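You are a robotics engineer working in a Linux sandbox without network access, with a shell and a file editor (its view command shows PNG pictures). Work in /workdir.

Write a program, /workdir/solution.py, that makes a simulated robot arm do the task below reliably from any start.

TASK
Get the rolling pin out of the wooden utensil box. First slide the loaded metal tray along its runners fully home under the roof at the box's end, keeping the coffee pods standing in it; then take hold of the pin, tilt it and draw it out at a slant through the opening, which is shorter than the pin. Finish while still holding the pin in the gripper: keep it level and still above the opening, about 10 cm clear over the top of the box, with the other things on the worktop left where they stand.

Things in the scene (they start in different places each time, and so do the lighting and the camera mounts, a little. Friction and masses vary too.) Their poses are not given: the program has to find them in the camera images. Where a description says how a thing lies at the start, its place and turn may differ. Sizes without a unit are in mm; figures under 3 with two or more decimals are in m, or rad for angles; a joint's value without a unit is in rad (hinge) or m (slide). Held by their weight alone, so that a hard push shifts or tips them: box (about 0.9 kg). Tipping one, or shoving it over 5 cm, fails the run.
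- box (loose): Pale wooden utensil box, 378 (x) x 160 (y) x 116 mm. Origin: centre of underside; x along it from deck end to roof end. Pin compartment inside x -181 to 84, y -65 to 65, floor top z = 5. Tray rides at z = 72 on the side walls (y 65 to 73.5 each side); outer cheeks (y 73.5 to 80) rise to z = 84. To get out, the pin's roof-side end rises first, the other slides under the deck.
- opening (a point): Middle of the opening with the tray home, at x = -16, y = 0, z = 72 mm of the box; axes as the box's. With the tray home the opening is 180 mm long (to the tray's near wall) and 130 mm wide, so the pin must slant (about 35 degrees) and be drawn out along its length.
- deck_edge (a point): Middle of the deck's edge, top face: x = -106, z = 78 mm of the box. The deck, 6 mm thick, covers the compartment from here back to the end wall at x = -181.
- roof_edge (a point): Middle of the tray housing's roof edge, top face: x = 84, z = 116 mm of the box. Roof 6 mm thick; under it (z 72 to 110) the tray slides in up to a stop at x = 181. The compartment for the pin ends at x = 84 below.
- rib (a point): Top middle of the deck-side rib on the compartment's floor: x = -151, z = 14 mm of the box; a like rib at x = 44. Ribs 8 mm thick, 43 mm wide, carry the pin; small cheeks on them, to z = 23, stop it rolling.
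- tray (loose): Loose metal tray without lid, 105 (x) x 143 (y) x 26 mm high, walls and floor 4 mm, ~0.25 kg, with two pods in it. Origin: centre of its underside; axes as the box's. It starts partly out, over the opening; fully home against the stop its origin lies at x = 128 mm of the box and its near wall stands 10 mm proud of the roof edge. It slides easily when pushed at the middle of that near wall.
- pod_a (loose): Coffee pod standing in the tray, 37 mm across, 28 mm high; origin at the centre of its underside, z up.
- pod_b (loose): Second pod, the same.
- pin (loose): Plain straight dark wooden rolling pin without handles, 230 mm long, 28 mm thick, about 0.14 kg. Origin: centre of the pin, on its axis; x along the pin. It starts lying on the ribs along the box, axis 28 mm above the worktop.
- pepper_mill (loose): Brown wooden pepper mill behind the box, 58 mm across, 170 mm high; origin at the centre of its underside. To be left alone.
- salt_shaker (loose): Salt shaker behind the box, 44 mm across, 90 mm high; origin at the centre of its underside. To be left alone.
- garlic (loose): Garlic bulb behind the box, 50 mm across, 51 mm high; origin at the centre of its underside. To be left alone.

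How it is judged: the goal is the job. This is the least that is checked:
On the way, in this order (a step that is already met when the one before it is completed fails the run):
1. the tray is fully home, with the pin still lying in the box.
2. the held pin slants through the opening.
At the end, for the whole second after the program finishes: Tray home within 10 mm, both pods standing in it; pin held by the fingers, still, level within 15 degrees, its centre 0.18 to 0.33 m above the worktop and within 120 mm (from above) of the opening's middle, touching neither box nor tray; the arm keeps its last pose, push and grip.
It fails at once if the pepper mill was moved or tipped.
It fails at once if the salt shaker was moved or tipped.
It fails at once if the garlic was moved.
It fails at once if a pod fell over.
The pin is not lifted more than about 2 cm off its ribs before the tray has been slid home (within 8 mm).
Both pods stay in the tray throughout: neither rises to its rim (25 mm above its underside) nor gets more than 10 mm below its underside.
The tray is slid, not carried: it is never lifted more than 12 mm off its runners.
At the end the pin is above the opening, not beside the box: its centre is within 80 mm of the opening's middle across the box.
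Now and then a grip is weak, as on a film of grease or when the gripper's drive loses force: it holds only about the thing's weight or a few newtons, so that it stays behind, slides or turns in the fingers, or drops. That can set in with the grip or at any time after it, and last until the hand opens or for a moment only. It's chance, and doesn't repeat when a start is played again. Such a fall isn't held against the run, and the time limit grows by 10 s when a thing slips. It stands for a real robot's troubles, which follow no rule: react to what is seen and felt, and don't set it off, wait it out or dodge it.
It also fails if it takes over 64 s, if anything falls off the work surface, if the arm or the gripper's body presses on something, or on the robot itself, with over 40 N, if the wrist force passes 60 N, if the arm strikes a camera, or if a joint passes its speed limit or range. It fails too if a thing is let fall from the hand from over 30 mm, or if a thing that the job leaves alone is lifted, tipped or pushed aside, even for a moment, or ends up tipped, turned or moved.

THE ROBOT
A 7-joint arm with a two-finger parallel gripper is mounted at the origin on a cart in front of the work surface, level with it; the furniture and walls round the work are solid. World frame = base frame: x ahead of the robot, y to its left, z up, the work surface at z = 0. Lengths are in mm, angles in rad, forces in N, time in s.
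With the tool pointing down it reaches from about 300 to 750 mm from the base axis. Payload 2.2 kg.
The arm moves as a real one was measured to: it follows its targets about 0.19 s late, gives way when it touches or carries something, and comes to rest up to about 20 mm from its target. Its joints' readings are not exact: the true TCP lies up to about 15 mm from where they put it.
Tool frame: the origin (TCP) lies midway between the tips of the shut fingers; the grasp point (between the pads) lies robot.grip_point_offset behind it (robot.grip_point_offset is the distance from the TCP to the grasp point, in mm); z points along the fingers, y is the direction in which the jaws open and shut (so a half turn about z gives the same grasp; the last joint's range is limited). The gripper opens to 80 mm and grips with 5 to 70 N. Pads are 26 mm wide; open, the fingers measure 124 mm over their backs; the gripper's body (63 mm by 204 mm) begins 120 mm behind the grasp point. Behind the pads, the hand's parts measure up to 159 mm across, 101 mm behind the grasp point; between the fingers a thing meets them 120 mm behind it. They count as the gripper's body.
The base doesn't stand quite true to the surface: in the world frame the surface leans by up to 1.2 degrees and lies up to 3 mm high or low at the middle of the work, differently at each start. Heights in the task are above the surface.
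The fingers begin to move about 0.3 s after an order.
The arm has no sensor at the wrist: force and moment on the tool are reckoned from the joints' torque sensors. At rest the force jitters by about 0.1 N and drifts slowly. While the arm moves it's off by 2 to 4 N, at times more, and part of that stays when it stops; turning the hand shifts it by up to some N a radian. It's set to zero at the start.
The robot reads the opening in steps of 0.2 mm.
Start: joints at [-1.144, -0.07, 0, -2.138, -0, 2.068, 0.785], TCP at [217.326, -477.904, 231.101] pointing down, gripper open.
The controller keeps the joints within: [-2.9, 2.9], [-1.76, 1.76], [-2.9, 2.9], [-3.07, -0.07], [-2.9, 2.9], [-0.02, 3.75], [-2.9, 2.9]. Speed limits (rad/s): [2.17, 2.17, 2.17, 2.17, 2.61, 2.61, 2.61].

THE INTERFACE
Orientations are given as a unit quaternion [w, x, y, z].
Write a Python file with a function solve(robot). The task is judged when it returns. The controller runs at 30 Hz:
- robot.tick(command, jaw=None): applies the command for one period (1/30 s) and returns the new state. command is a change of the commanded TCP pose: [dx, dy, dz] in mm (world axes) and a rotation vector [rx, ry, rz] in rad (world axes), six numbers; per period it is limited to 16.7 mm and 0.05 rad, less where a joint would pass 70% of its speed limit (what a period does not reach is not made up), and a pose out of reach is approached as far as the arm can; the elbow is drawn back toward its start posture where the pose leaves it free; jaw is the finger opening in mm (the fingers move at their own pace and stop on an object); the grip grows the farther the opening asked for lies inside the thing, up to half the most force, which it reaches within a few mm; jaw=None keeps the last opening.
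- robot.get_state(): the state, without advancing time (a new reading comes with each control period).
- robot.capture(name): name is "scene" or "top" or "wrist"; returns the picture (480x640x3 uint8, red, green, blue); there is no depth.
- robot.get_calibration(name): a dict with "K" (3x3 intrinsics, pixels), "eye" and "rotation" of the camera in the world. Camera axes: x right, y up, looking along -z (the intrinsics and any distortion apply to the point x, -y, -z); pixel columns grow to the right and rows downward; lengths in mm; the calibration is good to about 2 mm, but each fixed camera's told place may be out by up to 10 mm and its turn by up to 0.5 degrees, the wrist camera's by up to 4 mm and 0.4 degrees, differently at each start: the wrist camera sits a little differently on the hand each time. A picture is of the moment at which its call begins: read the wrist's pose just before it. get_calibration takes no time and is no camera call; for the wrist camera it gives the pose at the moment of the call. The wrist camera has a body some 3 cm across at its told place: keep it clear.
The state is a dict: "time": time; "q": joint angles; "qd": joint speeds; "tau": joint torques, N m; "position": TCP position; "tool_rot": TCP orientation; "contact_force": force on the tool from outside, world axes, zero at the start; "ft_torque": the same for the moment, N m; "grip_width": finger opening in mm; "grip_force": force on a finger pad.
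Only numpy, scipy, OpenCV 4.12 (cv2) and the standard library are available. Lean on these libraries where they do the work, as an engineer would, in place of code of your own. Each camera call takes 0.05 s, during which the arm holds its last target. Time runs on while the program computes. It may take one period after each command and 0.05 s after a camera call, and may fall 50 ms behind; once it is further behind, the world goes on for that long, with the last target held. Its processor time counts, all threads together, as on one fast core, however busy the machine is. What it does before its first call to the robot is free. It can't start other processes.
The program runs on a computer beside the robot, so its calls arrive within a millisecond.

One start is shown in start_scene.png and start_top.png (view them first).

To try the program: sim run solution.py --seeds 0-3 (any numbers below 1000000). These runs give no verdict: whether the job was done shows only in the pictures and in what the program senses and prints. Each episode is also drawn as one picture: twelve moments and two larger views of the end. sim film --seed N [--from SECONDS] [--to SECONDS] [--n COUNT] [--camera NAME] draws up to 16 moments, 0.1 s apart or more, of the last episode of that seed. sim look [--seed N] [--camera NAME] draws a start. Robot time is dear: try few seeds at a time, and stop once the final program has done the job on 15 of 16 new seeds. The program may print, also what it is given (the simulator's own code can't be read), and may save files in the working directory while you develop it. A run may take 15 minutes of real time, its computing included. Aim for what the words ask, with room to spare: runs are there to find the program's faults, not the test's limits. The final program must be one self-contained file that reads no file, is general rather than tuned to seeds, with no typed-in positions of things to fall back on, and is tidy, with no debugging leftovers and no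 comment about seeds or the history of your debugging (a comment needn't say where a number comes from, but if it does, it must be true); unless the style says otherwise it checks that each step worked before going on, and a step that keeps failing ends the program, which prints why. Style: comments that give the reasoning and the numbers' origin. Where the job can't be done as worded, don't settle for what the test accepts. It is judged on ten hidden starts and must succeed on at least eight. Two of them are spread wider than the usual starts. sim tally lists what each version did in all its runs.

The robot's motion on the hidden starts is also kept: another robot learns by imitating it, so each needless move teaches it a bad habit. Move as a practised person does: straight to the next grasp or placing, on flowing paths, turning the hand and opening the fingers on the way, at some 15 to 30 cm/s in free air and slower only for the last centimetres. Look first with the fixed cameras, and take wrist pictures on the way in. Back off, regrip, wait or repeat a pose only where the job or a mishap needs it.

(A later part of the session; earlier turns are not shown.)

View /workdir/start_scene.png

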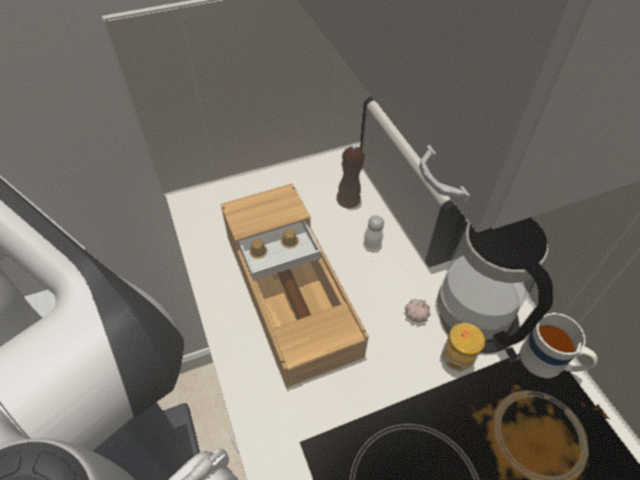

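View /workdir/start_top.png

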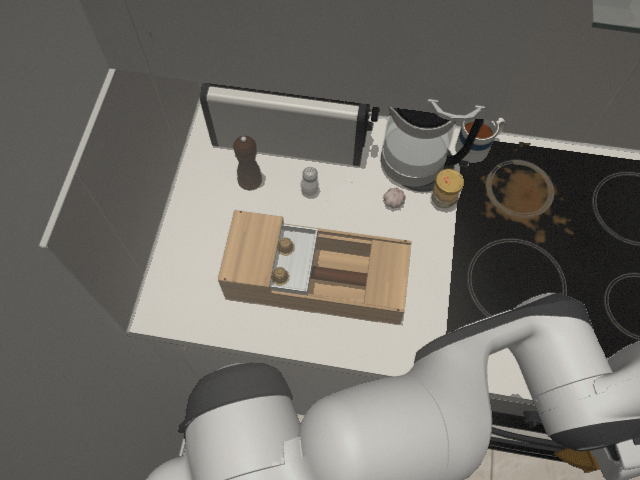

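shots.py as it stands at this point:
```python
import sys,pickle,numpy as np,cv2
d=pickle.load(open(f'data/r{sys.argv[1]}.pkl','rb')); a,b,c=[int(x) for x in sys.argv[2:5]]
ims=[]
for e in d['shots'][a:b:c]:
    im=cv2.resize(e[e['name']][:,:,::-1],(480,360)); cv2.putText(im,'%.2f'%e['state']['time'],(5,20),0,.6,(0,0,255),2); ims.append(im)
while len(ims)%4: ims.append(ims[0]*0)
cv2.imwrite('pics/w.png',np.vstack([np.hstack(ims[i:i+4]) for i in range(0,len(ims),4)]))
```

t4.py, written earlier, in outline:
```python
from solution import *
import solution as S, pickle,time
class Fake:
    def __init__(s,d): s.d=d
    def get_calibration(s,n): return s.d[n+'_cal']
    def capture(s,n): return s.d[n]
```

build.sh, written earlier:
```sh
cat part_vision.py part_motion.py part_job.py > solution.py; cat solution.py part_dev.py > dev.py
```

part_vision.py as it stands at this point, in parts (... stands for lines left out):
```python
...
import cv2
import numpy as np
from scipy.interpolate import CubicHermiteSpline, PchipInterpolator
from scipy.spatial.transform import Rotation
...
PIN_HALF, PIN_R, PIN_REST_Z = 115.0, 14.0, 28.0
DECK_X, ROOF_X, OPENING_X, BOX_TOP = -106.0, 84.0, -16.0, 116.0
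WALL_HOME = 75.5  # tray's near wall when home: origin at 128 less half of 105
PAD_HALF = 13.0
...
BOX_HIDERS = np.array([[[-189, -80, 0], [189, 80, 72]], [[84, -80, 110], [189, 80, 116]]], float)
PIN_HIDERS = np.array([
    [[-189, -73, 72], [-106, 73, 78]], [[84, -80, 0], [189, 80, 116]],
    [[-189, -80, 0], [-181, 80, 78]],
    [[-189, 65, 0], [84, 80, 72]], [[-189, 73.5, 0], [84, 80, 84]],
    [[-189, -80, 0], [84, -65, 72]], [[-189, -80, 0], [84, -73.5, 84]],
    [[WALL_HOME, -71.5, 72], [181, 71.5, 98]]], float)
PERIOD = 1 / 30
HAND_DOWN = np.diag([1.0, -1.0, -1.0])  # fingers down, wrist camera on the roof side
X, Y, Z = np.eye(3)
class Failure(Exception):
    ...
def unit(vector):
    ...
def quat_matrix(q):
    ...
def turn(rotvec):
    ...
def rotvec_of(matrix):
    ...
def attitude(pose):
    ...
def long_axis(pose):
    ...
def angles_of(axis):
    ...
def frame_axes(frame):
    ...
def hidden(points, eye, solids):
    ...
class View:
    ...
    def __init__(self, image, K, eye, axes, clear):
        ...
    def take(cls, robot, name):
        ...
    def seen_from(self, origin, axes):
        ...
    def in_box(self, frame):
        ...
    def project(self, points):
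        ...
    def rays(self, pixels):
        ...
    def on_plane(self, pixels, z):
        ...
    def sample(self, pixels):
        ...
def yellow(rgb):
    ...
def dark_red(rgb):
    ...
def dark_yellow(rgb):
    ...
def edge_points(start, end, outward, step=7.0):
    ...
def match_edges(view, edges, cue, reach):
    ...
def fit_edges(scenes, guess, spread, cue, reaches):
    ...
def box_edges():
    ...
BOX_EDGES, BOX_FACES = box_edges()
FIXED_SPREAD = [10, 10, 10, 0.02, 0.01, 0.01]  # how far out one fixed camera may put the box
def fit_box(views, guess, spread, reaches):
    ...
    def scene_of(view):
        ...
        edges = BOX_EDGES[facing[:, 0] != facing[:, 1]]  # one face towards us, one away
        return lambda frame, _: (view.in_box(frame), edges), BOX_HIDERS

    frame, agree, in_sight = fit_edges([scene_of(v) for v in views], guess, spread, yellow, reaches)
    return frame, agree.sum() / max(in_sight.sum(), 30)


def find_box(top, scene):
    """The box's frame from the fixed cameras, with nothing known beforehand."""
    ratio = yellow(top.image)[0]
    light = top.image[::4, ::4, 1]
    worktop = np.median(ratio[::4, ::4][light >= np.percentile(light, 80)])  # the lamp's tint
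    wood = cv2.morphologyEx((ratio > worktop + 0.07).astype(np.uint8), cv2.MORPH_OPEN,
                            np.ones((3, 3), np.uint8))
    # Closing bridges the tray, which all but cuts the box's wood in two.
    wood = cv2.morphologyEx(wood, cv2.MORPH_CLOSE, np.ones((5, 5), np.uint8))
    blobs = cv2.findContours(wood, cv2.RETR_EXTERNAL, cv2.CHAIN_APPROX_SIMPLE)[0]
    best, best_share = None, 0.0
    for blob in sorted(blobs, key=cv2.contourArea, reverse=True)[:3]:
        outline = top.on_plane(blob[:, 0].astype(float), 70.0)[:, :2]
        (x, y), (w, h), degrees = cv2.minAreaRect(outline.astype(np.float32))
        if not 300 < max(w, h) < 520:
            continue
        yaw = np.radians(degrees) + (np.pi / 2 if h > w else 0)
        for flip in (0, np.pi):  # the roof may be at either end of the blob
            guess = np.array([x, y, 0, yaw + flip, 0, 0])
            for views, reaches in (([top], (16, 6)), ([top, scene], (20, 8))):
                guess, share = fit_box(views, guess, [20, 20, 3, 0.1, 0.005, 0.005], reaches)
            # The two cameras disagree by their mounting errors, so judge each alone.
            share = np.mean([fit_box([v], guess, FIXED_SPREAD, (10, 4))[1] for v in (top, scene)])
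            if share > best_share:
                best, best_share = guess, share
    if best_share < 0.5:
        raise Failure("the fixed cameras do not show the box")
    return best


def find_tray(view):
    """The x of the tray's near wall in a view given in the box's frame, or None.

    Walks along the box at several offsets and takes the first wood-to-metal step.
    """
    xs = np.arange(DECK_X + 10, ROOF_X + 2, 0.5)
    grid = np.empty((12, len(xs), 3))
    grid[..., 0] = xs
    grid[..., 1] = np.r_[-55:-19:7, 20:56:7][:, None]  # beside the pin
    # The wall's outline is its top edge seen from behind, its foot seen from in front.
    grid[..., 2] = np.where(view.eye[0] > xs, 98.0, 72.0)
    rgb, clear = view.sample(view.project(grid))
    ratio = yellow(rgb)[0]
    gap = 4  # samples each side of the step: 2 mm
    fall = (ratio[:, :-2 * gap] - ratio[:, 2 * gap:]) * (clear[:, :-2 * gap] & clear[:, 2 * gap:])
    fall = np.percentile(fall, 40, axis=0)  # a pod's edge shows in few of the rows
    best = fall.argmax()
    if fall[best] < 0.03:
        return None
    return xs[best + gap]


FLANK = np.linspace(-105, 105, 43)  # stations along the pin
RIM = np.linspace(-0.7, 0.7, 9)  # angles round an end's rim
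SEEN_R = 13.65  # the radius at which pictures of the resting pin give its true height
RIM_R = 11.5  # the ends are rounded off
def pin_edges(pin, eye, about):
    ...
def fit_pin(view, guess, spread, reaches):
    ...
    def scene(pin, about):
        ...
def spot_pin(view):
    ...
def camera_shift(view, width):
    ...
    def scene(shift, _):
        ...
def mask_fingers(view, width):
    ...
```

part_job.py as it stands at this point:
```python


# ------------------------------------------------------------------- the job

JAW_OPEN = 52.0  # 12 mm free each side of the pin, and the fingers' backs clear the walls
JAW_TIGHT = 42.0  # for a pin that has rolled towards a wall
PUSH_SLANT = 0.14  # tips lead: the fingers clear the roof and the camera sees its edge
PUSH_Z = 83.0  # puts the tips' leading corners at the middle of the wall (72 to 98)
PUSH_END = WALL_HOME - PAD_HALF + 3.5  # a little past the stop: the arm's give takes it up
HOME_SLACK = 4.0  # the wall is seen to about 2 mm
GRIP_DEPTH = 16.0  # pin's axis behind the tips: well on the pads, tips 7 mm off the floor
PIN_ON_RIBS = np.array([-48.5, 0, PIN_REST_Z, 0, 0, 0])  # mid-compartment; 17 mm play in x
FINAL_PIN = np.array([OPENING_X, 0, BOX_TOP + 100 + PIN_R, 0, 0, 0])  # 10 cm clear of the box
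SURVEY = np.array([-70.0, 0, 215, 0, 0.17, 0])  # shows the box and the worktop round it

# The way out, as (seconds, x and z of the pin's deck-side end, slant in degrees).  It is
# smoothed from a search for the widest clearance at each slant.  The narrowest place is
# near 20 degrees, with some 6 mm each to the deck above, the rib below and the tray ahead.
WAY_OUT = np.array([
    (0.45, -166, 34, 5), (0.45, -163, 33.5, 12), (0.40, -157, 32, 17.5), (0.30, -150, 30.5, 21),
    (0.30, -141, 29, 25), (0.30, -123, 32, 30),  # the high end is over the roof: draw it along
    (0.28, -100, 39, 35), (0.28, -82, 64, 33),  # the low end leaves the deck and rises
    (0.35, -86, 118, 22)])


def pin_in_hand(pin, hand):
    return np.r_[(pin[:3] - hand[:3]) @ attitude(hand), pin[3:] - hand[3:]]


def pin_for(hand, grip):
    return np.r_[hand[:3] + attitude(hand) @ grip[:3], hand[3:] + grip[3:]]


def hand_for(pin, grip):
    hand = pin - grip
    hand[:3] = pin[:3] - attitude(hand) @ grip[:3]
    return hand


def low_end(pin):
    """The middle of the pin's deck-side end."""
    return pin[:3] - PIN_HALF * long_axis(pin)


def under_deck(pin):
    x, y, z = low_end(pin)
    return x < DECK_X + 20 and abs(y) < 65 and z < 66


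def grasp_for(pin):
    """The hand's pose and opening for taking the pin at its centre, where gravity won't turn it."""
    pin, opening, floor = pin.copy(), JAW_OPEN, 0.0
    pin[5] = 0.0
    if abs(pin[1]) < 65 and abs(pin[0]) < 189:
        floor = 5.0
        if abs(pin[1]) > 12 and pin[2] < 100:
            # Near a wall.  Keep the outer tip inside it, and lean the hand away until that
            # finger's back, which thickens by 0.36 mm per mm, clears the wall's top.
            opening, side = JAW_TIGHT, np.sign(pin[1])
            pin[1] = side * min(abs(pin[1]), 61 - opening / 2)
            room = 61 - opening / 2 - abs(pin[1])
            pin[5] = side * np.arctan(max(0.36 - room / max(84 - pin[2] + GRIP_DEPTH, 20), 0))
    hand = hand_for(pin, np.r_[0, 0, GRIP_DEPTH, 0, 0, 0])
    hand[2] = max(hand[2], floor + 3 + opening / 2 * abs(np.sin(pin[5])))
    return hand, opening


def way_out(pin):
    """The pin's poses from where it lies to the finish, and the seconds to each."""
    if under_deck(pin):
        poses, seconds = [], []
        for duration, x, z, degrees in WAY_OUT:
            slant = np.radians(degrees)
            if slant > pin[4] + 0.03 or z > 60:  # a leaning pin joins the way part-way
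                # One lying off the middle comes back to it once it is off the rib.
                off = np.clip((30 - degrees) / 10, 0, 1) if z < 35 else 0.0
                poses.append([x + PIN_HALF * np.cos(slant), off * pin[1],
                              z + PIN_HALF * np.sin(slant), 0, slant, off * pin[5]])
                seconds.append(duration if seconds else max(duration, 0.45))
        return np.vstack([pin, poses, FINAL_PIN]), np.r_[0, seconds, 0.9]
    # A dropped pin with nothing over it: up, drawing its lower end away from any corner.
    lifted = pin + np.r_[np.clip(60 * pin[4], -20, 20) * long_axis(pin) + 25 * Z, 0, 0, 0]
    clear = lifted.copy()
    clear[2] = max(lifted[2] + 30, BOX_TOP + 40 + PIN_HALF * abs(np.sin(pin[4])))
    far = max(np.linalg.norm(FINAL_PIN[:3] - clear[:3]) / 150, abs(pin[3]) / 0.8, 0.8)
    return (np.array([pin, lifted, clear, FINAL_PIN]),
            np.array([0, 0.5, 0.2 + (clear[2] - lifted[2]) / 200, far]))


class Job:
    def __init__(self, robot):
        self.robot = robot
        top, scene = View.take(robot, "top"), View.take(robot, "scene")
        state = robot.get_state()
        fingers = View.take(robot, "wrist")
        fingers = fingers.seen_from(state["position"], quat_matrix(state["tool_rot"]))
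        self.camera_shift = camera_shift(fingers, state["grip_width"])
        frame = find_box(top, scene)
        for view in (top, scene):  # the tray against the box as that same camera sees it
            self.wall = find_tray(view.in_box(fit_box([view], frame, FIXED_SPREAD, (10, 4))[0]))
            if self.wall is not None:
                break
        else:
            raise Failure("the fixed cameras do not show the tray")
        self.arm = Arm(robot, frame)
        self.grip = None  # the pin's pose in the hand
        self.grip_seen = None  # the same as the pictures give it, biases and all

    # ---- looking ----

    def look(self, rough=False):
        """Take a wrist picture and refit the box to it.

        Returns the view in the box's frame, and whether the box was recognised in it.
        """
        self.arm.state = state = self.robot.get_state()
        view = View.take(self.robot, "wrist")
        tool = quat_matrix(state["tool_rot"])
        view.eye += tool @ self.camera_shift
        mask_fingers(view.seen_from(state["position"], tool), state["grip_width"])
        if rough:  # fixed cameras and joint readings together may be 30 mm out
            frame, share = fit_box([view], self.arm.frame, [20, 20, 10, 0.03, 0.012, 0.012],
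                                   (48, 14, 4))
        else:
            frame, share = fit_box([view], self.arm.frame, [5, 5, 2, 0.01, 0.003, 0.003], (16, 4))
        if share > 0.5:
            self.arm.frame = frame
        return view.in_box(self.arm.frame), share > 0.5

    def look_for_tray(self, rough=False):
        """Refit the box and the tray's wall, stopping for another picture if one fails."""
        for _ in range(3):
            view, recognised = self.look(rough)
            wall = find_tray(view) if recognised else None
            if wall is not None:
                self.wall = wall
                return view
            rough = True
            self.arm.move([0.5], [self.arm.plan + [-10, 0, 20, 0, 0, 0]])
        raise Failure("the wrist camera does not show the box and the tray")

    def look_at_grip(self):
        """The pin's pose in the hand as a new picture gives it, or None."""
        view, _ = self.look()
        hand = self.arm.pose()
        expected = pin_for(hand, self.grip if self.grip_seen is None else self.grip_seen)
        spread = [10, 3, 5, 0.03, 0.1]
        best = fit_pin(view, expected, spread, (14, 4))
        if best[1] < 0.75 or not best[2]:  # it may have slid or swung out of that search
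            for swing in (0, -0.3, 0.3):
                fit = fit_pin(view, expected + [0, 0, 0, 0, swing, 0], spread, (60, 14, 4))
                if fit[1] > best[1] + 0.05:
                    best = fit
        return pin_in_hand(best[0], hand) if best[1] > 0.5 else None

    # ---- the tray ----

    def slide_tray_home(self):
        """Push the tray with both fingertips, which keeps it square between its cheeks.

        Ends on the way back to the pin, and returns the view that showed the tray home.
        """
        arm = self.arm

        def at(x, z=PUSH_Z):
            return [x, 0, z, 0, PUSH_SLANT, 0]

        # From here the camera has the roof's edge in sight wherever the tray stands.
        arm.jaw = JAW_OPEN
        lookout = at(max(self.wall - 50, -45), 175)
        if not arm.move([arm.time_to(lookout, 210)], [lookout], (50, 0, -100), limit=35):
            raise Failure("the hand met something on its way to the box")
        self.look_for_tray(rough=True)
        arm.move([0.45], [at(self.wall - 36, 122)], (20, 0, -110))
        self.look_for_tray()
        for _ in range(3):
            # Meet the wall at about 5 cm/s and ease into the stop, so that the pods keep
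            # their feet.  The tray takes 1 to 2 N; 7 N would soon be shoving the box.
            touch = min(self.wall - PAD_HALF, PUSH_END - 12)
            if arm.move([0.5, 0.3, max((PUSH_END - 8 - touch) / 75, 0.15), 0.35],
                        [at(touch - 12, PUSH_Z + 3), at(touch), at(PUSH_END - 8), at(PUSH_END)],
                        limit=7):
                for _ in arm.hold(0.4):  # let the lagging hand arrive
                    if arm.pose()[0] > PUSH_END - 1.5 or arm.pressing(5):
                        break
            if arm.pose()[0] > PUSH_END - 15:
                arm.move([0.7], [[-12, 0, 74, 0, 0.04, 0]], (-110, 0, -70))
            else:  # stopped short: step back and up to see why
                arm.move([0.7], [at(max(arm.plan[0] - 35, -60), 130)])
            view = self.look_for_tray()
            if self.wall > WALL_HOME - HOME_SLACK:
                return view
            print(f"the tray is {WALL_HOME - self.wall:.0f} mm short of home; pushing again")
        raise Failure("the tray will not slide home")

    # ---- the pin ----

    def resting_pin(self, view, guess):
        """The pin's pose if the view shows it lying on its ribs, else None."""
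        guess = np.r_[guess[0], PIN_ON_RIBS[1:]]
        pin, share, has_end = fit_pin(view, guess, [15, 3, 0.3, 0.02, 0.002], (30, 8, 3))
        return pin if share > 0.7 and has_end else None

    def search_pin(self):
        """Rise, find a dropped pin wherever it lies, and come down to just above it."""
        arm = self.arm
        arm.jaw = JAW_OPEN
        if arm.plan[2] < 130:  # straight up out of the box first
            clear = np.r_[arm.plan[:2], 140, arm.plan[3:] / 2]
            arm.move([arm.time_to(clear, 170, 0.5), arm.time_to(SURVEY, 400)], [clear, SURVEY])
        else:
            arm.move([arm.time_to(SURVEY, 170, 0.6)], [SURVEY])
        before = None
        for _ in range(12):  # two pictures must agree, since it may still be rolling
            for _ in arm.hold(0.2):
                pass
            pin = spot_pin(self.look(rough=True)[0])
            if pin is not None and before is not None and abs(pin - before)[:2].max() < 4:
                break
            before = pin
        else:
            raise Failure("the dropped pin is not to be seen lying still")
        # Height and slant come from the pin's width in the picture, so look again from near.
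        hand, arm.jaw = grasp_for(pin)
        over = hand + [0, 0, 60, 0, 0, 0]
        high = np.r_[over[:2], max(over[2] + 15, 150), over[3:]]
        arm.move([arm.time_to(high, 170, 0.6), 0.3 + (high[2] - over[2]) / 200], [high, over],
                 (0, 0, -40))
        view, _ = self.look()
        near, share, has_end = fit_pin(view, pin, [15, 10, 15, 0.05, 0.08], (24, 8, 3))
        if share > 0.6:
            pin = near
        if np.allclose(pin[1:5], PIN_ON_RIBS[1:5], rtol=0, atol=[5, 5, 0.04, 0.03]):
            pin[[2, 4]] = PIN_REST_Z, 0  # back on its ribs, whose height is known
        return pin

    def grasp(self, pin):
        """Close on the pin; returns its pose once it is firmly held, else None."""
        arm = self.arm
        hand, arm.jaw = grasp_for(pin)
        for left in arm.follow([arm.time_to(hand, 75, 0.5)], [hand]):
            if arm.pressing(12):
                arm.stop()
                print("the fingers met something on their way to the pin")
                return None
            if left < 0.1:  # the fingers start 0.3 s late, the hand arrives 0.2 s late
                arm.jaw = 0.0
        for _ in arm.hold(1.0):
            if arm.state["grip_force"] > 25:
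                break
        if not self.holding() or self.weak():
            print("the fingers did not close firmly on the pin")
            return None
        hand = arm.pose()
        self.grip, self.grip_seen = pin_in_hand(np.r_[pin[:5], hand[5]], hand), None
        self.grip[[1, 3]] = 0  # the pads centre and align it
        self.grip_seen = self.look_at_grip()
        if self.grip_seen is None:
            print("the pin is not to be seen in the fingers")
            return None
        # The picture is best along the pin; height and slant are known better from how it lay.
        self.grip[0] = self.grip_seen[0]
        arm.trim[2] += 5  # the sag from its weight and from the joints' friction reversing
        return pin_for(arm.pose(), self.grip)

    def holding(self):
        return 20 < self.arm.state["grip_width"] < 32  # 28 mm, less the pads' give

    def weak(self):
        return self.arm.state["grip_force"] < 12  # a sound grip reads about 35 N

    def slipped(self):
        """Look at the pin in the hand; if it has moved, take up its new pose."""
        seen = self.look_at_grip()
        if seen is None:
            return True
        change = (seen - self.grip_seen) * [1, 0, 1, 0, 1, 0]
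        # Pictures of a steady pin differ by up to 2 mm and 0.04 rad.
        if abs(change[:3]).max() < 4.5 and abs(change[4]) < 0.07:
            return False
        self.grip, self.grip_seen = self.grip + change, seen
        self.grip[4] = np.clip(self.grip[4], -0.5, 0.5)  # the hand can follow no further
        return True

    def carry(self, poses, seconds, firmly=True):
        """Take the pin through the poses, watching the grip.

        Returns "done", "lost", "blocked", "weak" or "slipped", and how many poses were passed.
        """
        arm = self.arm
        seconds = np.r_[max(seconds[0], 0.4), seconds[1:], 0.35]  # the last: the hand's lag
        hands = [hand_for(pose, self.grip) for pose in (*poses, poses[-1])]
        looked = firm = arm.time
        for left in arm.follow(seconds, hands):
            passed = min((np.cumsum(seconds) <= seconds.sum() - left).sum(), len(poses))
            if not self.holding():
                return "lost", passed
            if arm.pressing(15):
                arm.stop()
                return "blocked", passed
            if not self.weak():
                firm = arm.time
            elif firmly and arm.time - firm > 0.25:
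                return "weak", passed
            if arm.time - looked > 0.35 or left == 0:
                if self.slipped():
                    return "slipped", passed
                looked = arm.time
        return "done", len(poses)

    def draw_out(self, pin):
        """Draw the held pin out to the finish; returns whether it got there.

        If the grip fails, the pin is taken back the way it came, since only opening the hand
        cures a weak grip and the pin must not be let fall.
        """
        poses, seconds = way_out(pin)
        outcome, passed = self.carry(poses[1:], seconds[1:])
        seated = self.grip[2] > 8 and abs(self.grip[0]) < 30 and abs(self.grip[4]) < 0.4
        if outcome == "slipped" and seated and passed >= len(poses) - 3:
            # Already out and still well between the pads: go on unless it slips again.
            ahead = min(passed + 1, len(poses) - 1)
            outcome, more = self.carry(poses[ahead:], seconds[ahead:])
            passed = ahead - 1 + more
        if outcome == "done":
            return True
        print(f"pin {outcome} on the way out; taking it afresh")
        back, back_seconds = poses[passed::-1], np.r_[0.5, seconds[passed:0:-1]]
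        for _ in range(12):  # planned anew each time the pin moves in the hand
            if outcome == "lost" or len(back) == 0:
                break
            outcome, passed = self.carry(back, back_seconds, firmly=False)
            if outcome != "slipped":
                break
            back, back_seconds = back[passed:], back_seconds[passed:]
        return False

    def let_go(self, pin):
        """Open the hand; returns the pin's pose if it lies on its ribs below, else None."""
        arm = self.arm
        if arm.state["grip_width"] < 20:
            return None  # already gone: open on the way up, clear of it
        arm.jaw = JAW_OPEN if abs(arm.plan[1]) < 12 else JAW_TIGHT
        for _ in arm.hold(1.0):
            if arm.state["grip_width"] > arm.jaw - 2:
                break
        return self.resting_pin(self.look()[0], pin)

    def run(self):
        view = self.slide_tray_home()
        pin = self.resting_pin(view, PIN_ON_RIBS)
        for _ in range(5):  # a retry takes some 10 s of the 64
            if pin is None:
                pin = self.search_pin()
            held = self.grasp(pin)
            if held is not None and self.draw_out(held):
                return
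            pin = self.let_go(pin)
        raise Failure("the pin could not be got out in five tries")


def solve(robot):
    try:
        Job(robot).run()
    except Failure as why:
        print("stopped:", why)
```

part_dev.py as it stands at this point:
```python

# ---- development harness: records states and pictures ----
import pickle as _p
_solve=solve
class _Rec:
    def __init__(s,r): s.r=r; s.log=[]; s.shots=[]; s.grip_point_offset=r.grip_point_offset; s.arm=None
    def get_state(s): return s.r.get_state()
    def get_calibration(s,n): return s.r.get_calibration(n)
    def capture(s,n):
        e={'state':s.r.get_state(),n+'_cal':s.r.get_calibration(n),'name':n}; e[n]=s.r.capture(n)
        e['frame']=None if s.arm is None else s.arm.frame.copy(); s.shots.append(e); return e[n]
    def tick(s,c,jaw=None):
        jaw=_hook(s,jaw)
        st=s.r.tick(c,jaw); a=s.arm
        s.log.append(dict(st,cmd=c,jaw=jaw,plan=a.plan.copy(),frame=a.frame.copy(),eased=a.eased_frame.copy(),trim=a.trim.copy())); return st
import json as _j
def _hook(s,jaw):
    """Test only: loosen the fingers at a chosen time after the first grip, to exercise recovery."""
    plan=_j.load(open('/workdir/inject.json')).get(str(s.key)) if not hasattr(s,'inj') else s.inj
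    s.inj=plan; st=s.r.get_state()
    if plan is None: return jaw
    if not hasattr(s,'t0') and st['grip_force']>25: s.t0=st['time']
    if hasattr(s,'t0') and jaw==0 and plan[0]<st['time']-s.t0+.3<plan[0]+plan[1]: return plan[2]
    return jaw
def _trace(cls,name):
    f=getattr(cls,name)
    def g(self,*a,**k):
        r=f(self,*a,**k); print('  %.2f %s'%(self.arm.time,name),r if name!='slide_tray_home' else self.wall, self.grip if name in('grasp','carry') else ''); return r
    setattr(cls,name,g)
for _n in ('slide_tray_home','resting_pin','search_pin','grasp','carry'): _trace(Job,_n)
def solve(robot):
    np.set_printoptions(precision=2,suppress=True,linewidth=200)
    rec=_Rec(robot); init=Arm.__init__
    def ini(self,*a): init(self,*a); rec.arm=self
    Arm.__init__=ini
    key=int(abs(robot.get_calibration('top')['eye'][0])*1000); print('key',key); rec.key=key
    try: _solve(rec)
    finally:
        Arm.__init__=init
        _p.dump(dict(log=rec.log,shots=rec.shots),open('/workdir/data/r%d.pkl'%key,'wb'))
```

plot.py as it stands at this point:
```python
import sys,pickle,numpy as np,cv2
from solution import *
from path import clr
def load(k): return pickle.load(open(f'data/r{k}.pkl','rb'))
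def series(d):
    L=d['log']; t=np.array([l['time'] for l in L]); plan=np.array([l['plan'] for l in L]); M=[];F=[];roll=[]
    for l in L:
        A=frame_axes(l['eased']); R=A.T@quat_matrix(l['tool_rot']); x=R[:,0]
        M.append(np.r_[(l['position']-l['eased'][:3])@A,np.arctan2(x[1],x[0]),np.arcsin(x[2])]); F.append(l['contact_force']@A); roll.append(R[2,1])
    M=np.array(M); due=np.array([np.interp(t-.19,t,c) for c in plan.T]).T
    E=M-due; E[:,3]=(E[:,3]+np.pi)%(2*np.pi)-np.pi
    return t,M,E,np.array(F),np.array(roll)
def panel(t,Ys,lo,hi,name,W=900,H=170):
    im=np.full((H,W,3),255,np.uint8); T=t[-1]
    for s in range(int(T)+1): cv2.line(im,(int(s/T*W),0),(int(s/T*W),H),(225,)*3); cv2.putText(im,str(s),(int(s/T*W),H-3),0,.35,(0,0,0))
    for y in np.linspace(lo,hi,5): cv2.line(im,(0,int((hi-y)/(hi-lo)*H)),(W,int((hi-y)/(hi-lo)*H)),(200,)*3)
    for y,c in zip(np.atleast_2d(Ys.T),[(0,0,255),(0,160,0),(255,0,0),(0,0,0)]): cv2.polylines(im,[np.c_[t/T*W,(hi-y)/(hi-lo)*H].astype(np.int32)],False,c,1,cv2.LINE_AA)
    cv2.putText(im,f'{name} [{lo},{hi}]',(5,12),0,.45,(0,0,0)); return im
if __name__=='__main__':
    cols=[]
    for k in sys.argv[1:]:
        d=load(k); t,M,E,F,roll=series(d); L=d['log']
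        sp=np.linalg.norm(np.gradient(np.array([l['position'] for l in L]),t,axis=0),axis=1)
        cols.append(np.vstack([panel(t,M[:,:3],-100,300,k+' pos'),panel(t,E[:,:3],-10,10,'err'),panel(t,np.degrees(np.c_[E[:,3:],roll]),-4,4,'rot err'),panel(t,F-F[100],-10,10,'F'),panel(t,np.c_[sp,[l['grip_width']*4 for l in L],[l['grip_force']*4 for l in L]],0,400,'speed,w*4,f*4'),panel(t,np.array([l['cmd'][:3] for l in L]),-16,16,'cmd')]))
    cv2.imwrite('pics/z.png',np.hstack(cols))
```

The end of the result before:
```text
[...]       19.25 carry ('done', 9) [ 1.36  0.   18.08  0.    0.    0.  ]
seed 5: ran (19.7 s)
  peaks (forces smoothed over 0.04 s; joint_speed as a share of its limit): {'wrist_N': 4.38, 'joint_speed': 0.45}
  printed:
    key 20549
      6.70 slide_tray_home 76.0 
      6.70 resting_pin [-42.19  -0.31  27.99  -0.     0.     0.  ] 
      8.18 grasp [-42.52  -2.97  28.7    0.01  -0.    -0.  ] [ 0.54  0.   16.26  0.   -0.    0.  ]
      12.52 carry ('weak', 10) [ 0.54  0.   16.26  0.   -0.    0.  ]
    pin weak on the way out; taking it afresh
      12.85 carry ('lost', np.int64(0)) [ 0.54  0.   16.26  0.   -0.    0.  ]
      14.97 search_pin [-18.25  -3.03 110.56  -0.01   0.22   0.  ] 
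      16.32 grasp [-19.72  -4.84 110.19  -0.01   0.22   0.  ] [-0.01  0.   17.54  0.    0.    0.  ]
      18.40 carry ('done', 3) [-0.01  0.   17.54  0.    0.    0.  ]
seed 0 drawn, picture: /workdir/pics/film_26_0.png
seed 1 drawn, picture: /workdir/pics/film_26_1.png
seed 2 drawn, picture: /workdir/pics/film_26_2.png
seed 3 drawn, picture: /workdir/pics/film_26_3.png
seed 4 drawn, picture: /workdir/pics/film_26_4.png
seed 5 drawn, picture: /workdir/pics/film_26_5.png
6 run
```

```bash
cd /workdir; python3 shots.py 5896 6 18 1; python3 plot.py 5896 20609; sim film --seed 5 --from 12 --to 19 --n 12 --camera scene
```

View /workdir/pics/w.png

View /workdir/pics/z.png

```text
picture: /workdir/pics/part_0_5.png
Traceback (most recent call last):
  File "/workdir/plot.py", line 22, in <module>
    d=load(k); t,M,E,F,roll=series(d); L=d['log']
                            ~~~~~~^^^
  File "/workdir/plot.py", line 11, in series
    E=M-due; E[:,3]=(E[:,3]+np.pi)%(2*np.pi)-np.pi
      ~^~~~
ValueError: operands could not be broadcast together with shapes (445,5) (445,6)
```

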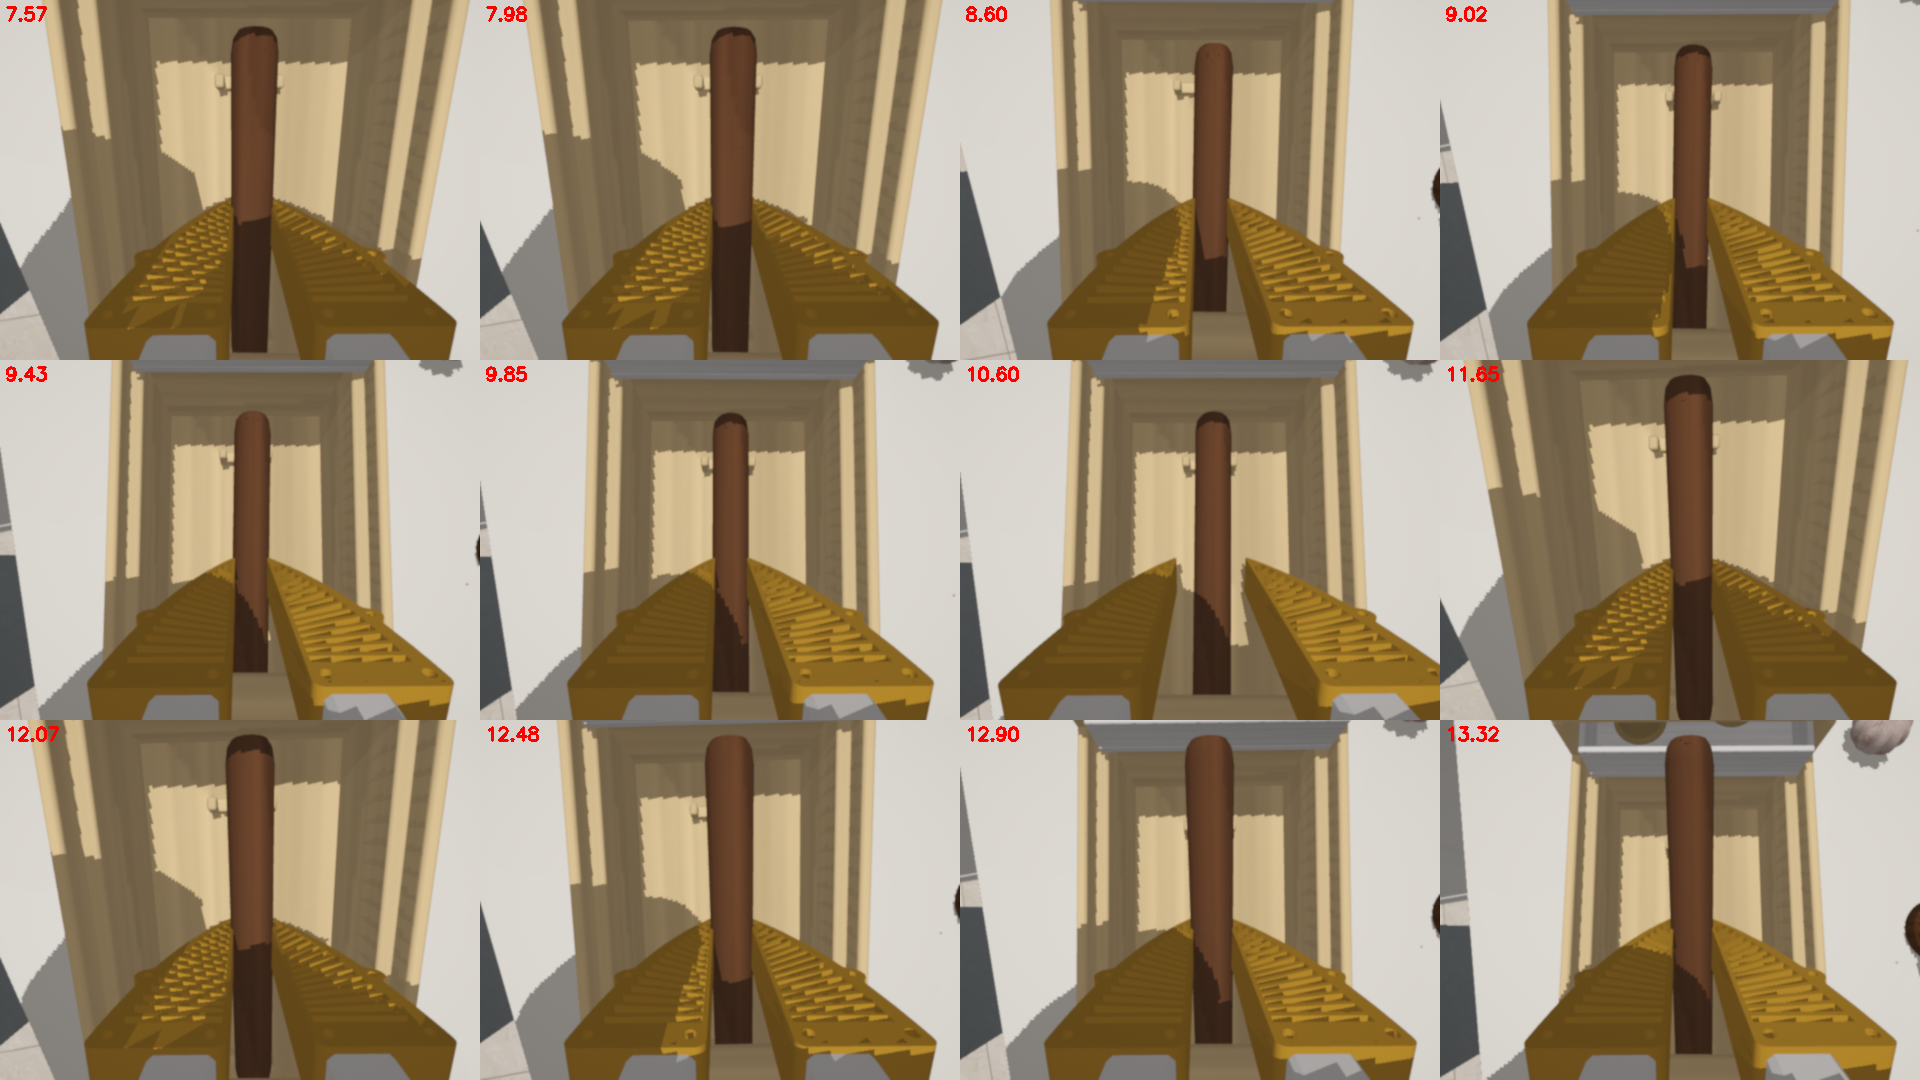

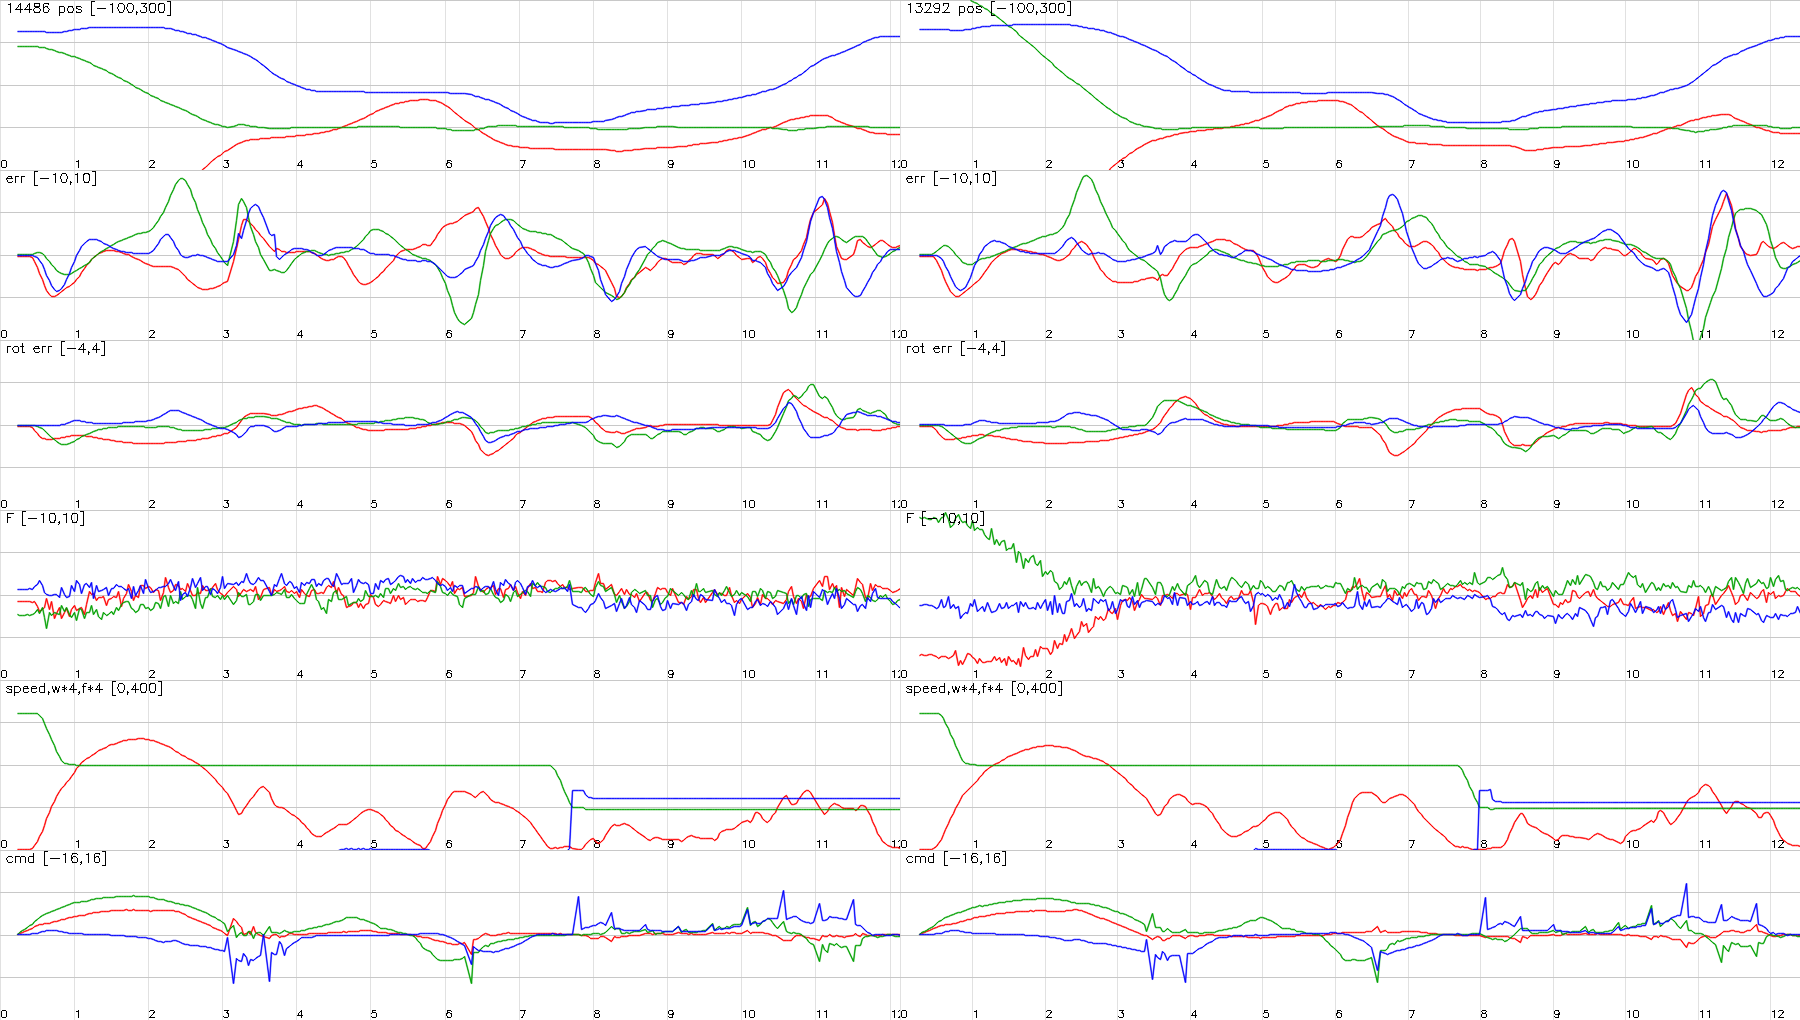

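```bash
cd /workdir; sed -i 's/for c in plan.T\]/for c in plan.T[:5]]/' plot.py; python3 - <<'E'
def rep(a,b):
    global s
    assert s.count(a)==1,a
    s=s.replace(a,b)
s=open('part_vision.py').read()
a=s.index('def find_box('); b=s.index('def find_tray')
s=s[:a]+'''def box_guesses(view):
    """Rough frames for the box, from the large blobs of pale wood in a fixed view."""
    ratio, red = yellow(view.image)[0], dark_red(view.image)[0]
    light = view.image[..., 1]
    worktop = light >= np.percentile(light[::4, ::4], 80)  # the brightest part: the lamp's tint
    wood = (ratio > np.median(ratio[worktop]) + 0.07) & (red < np.median(red[worktop]) + 0.13)
    wood = cv2.morphologyEx(wood.astype(np.uint8), cv2.MORPH_OPEN, np.ones((3, 3), np.uint8))
    # The tray all but cuts the wood in two, so bridge the gaps beside it.
    wood = cv2.morphologyEx(wood, cv2.MORPH_CLOSE, np.ones((5, 5), np.uint8))
    blobs = cv2.findContours(wood, cv2.RETR_EXTERNAL, cv2.CHAIN_APPROX_SIMPLE)[0]
    for blob in sorted(blobs, key=cv2.contourArea, reverse=True)[:2]:
        outline = view.on_plane(blob[:, 0].astype(float), 70.0)[:, :2]
        (x, y), (w, h), degrees = cv2.minAreaRect(outline.astype(np.float32))
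        if 280 < max(w, h) < 560:  # 378 long, and seen partly from the side
            yaw = np.radians(degrees) + (np.pi / 2 if h > w else 0)
            for flip in (0, np.pi):  # the roof may be at either end
                yield np.array([x, y, 0, yaw + flip, 0, 0])


def find_box(top, scene):
    """The box's frame from the fixed cameras, with nothing known beforehand."""
    best, best_share = None, 0.0
    for source in (top, scene):
        for frame in box_guesses(source):
            for views, reaches in (([source], (24, 12, 6)), ([top, scene], (20, 8))):
                frame, _ = fit_box(views, frame, [25, 25, 3, 0.1, 0.005, 0.005], reaches)
            # The two cameras disagree by their mounting errors, so judge each alone.
            share = np.mean([fit_box([v], frame, FIXED_SPREAD, (10, 4))[1] for v in (top, scene)])
            if share > best_share:
                best, best_share = frame, share
        if best_share > 0.8:
            break
    if best_share < 0.5:
        raise Failure("the fixed cameras do not show the box")
    return best


'''+s[b:]
rep("takes the first wood-to-metal step.","takes the strongest step from wood to metal\n    that most of them share.")
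open('part_vision.py','w').write(s)

s=open('part_job.py').read()
a=s.index('        for view in (top, scene):  #'); b=s.index('        self.arm = Arm(')
s=s[:a]+'''        # Measure the tray against the box as the same camera sees it.  Of two readings take
        # the nearer: starting the push early is harmless, landing in the tray is not.
        walls = [find_tray(view.in_box(fit_box([view], frame, FIXED_SPREAD, (10, 4))[0]))
                 for view in (top, scene)]
        self.wall = min((wall for wall in walls if wall is not None), default=None)
        if self.wall is None:
            raise Failure("the fixed cameras do not show the tray")
'''+s[b:]
a=s.index('    def look_for_tray('); b=s.index('    def look_at_grip')
s=s[:a]+'''    def look_at_box(self, rough=False):
        """A view in which the box was recognised; steps up for a wider one if need be."""
        for _ in range(3):
            view, recognised = self.look(rough)
            if recognised:
                return view
            rough = True
            self.arm.move([0.6], [self.arm.plan + [0, 0, 30, 0, 0, 0]])
        raise Failure("the wrist camera does not show the box")

'''+s[b:]
rep("        self.look_for_tray(rough=True)\n","        self.look_at_box(rough=True)\n")
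rep('''        self.look_for_tray()
        for _''','''        self.wall = min(self.wall, find_tray(self.look_at_box()) or self.wall)
        for _''')
rep('''            view = self.look_for_tray()
''','''            view = self.look_at_box()
            self.wall = find_tray(view)
            if self.wall is None:
                raise Failure("the wrist camera does not show the tray")
''')
rep('''        view, _ = self.look()
        hand = self.arm.pose()
''','''        view, _ = self.look()
        self.last_view, hand = view, self.arm.pose()
''')
rep('''biases and all
''','''biases and all
        self.last_view = None  # the picture in which the grip was last checked
''')
a=s.index('    def carry('); b=s.index('    def let_go')
s=s[:a]+'''    def carry(self, poses, seconds, down_to=None):
        """Take the pin through the poses, watching the grip.

        When it is being set down, `down_to` is the height at which to stop, and a weak grip
        is no news.  Returns "done", "lost", "blocked", "weak" or "slipped", and how many
        of the poses were passed.
        """
        arm = self.arm
        seconds = np.r_[max(seconds[0], 0.4), seconds[1:], 0.35]  # the last: the hand's lag
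        hands = [hand_for(pose, self.grip) for pose in (*poses, poses[-1])]
        looked = firm = touched = arm.time
        for left in arm.follow(seconds, hands):
            passed = min(int((np.cumsum(seconds) <= seconds.sum() - left).sum()), len(poses))
            firm = firm if self.weak() else arm.time
            touched = touched if arm.state["grip_force"] < 0.1 else arm.time
            if not self.holding() or arm.time - touched > 0.2:
                return "lost", passed
            if arm.pressing(15):
                arm.stop()
                return "blocked", passed
            if down_to is not None and pin_for(arm.pose(), self.grip)[2] < down_to:
                break
            weak = down_to is None and arm.time - firm > 0.25
            if arm.time - looked > 0.35 or left == 0 or weak:
                if self.slipped() or weak:
                    return "weak" if weak else "slipped", passed
                looked = arm.time
        return "done", len(poses)

    def draw_out(self, pin):
        """Draw the held pin out to the finish; returns whether it got there.

        If the grip fails, the pin is taken back the way it came: a fresh grip needs the
        hand opened, and the pin must not be let fall.
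        """
        poses, seconds = way_out(pin)
        outcome, passed = self.carry(poses[1:], seconds[1:])
        seated = self.grip[2] > 8 and abs(self.grip[0]) < 30 and abs(self.grip[4]) < 0.4
        if outcome == "slipped" and seated and passed >= len(poses) - 3:
            # Already out and still well between the pads: go on unless it slips again.
            ahead = min(passed + 1, len(poses) - 1)
            outcome, more = self.carry(poses[ahead:], seconds[ahead:])
            passed = ahead - 1 + more
        if outcome == "done":
            return True
        print(f"pin {outcome} on the way out; taking it afresh")
        back, back_seconds = poses[passed::-1], np.r_[0.5, seconds[passed:0:-1]]
        down = pin[2] + 8  # near enough to where it lay to let go, without pressing on it
        for _ in range(12):  # planned anew each time the pin moves in the hand
            if outcome == "lost" or len(back) == 0 or pin_for(self.arm.pose(), self.grip)[2] < down:
                break
            outcome, passed = self.carry(back, back_seconds, down)
            if outcome != "slipped":
                break
            back, back_seconds = back[passed:], back_seconds[passed:]
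        return False

'''+s[b:]
rep('''        if arm.state["grip_width"] < 20:
            return None  # already gone: open on the way up, clear of it
''','''        if arm.state["grip_width"] < 20 or arm.plan[2] > 60 and arm.state["grip_force"] < 0.1:
            return None  # already gone: open on the way up, clear of it
''')
rep('''            if held is not None and self.draw_out(held):
                return
            pin = self.let_go(pin)
        raise Failure("the pin could not be got out in five tries")
''','''            if held is not None and self.draw_out(held):
                break
            pin = self.let_go(pin)
        else:
            raise Failure("the pin could not be got out in five tries")
        wall = find_tray(self.last_view)
        if wall is not None and wall < WALL_HOME - 2 * HOME_SLACK:
            raise Failure("the pin is out, but the tray has been knocked back from home")
        print("done: the tray is home and the pin is held level over the opening")
''')
open('part_job.py','w').write(s)
s=open('part_dev.py').read()
rep("    try: _solve(rec)","""    inj=_j.load(open('/workdir/inject.json')).get(str(key)); wo=way_out; n=[0]
    def wo2(pin):
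        P,S=wo(pin); n[0]+=1
        if inj and len(inj)>3 and n[0]==1: P[inj[4]:,1]+=inj[3]; S[inj[4]]+=abs(inj[3])/150
        return P,S
    globals()['way_out']=wo2
    try: _solve(rec)""")
rep("        Arm.__init__=init\n","        Arm.__init__=init; globals()['way_out']=wo\n")
open('part_dev.py','w').write(s)
E
sh build.sh
cat > t5.py <<'E'
from plot import *; from t4 import Fake
import glob,time,solution as S
np.set_printoptions(precision=2,suppress=True,linewidth=200)
for p in sorted(glob.glob('data/r*.pkl')):
    d=pickle.load(open(p,'rb')); sh=d['shots']; top=View.take(Fake(sh[0]),'top'); sc=View.take(Fake(sh[1]),'scene'); t=time.process_time(); f=find_box(top,sc); t=time.process_time()-t
    res=[]
    for src in (top,sc):
      for frame in box_guesses(src):
        for views, reaches in (([src], (24, 12, 6)), ([top, sc], (20, 8))): frame,_=fit_box(views, frame, [25, 25, 3, 0.1, 0.005, 0.005], reaches)
        res.append((round(float(np.cos(frame[3]-f[3]))),round(float(np.linalg.norm(frame[:2]-f[:2]))),round(float(np.mean([fit_box([v], frame, FIXED_SPREAD, (10, 4))[1] for v in (top, sc)])),2)))
    print(p,f[:4],'%.2f'%t,res)
E
python3 t5.py
echo '{"5896":[0.3,0.5,31],"21264":[2.1,0.6,31,30,4],"14486":[2.1,0.6,31,-30,4],"20609":[3.0,0.6,31,35,7],"18118":[5.1,0.6,31,150,10]}' > inject.json; sim run dev.py --seeds 0-4
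```

```text
data/r11184.pkl [444.84  26.77   4.4    1.45] 0.04 [(1, 0, 0.99), (-1, 2, 0.65), (1, 0, 0.99), (-1, 2, 0.64)]
seed 0: ran (15.75 s, 0.05 s of it while the program computed)
  peaks (forces smoothed over 0.04 s; joint_speed as a share of its limit): {'wrist_N': 3.28, 'joint_speed': 0.44}
  printed:
    key 5896
      6.13 slide_tray_home 76.0 
      6.13 resting_pin [-44.77  -0.24  27.99  -0.     0.     0.  ] 
      7.62 grasp [-44.79  -2.36  28.46   0.    -0.    -0.01] [ 0.49  0.   15.65  0.   -0.    0.  ]
      8.28 carry ('weak', 1) [ 0.2   0.    9.83  0.   -0.08  0.  ]
    pin weak on the way out; taking it afresh
      8.97 resting_pin [-47.43   2.25  28.    -0.     0.     0.  ] 
      10.02 grasp [-45.99   1.89  27.11  -0.01  -0.    -0.  ] [ 2.91  0.   15.83  0.   -0.    0.  ]
      14.40 carry ('done', 10) [ 2.91  0.   15.83  0.   -0.    0.  ]
    done: the tray is home and the pin is held level over the opening
seed 1: ran (19.5 s)
  peaks (forces smoothed over 0.04 s; joint_speed as a share of its limit): {'wrist_N': 4.63, 'joint_speed': 0.47}
  printed:
    key 21264
      6.90 slide_tray_home 76.0 
      6.90 resting_pin [-51.85   0.01  28.01   0.     0.     0.  ] 
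      8.42 grasp [-51.15  -2.53  29.81   0.    -0.     0.  ] [ 1.87  0.   16.24  0.   -0.    0.  ]
      10.88 carry ('weak', 6) [-13.91   0.    15.89   0.    -0.43   0.  ]
    pin weak on the way out; taking it afresh
      11.12 carry ('lost', 0) [-13.91   0.    15.89   0.    -0.43   0.  ]
      14.03 search_pin [-38.05  21.77  50.86   0.06   0.35   0.  ] 
      15.28 grasp [-37.96  21.75  51.58   0.06   0.34   0.  ] [ 2.43  0.   17.52  0.   -0.    0.  ]
      18.20 carry ('done', 6) [ 2.43  0.   17.52  0.   -0.    0.  ]
    done: the tray is home and the pin is held level over the opening
seed 2: ran (17.82 s)
  peaks (forces smoothed over 0.04 s; joint_speed as a share of its limit): {'wrist_N': 3.78, 'joint_speed': 0.41}
  printed:
    key 14486
      6.23 slide_tray_home 76.0 
      6.23 resting_pin [-50.03  -0.31  27.99  -0.     0.     0.  ] 
      7.75 grasp [-48.92  -1.54  28.29  -0.    -0.    -0.  ] [ 1.55  0.   15.77  0.   -0.    0.  ]
      8.25 carry ('weak', 1) [ 1.55  0.   15.77  0.   -0.    0.  ]
    pin weak on the way out; taking it afresh
      8.93 resting_pin [-47.83  -2.26  28.04  -0.     0.     0.  ] 
    the fingers did not close firmly on the pin
      10.40 grasp None [ 1.55  0.   15.77  0.   -0.    0.  ]
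      11.08 resting_pin [-46.54  -1.99  28.06  -0.     0.     0.  ] 
      12.13 grasp [-47.38  -2.57  28.13  -0.01  -0.    -0.  ] [-0.49  0.   17.32  0.    0.    0.  ]
      16.52 carry ('done', 10) [-0.49  0.   17.32  0.    0.    0.  ]
    done: the tray is home and the pin is held level over the opening
seed 3: ran (20.67 s)
  peaks (forces smoothed over 0.04 s; joint_speed as a share of its limit): {'wrist_N': 10.68, 'joint_speed': 0.36}
  printed:
    key 20609
      6.90 slide_tray_home 75.5 
      6.90 resting_pin [-45.37  -0.34  28.01  -0.01   0.     0.  ] 
      8.38 grasp [-44.55  -1.71  28.22   0.    -0.    -0.  ] [ 1.84  0.   16.63  0.   -0.    0.  ]
      11.67 carry ('lost', 8) [ 1.84  0.   16.63  0.   -0.    0.  ]
    pin lost on the way out; taking it afresh
      14.18 search_pin [-41.44  50.89  17.91  -0.02   0.1    0.  ] 
      15.43 grasp [-40.06  46.85  16.87  -0.03   0.1    0.35] [-0.49  0.   -1.37  0.    0.    0.  ]
      19.37 carry ('done', 9) [-0.49  0.   -1.37  0.    0.    0.  ]
    done: the tray is home and the pin is held level over the opening
seed 4: ran (18.43 s)
  peaks (forces smoothed over 0.04 s; joint_speed as a share of its limit): {'wrist_N': 3.81, 'joint_speed': 0.62}
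  printed:
    key 18118
      6.30 slide_tray_home 75.5 
      6.30 resting_pin [-41.3   -0.21  27.99  -0.    -0.     0.  ] 
      7.75 grasp [-40.94  -2.47  28.04   0.01  -0.    -0.01] [ 1.03  0.   15.4   0.   -0.    0.  ]
      12.33 carry ('slipped', 9) [-2.76  0.   20.15  0.    0.09  0.  ]
      12.75 carry ('slipped', 0) [ 0.79  0.   14.76  0.    0.01  0.  ]
    pin slipped on the way out; taking it afresh
      13.17 carry ('slipped', 0) [ 0.79  0.   14.76  0.    0.01  0.  ]
      13.40 carry ('lost', 0) [ 0.79  0.   14.76  0.    0.01  0.  ]
    stopped: the dropped pin is not to be seen lying still
seed 0 drawn, picture: /workdir/pics/film_31_0.png
seed 1 drawn, picture: /workdir/pics/film_31_1.png
seed 2 drawn, picture: /workdir/pics/film_31_2.png
seed 3 drawn, picture: /workdir/pics/film_31_3.png
seed 4 drawn, picture: /workdir/pics/film_31_4.png
5 run
Traceback (most recent call last):
  File "/workdir/t5.py", line 5, in <module>
    d=pickle.load(open(p,'rb')); sh=d['shots']; top=View.take(Fake(sh[0]),'top'); sc=View.take(Fake(sh[1]),'scene'); t=time.process_time(); f=find_box(top,sc); t=time.process_time()-t
                                                                                                                                              ~~~~~~~~^^^^^^^^
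  File "/workdir/solution.py", line 284, in find_box
    raise Failure("the fixed cameras do not show the box")
solution.Failure: the fixed cameras do not show the box
```

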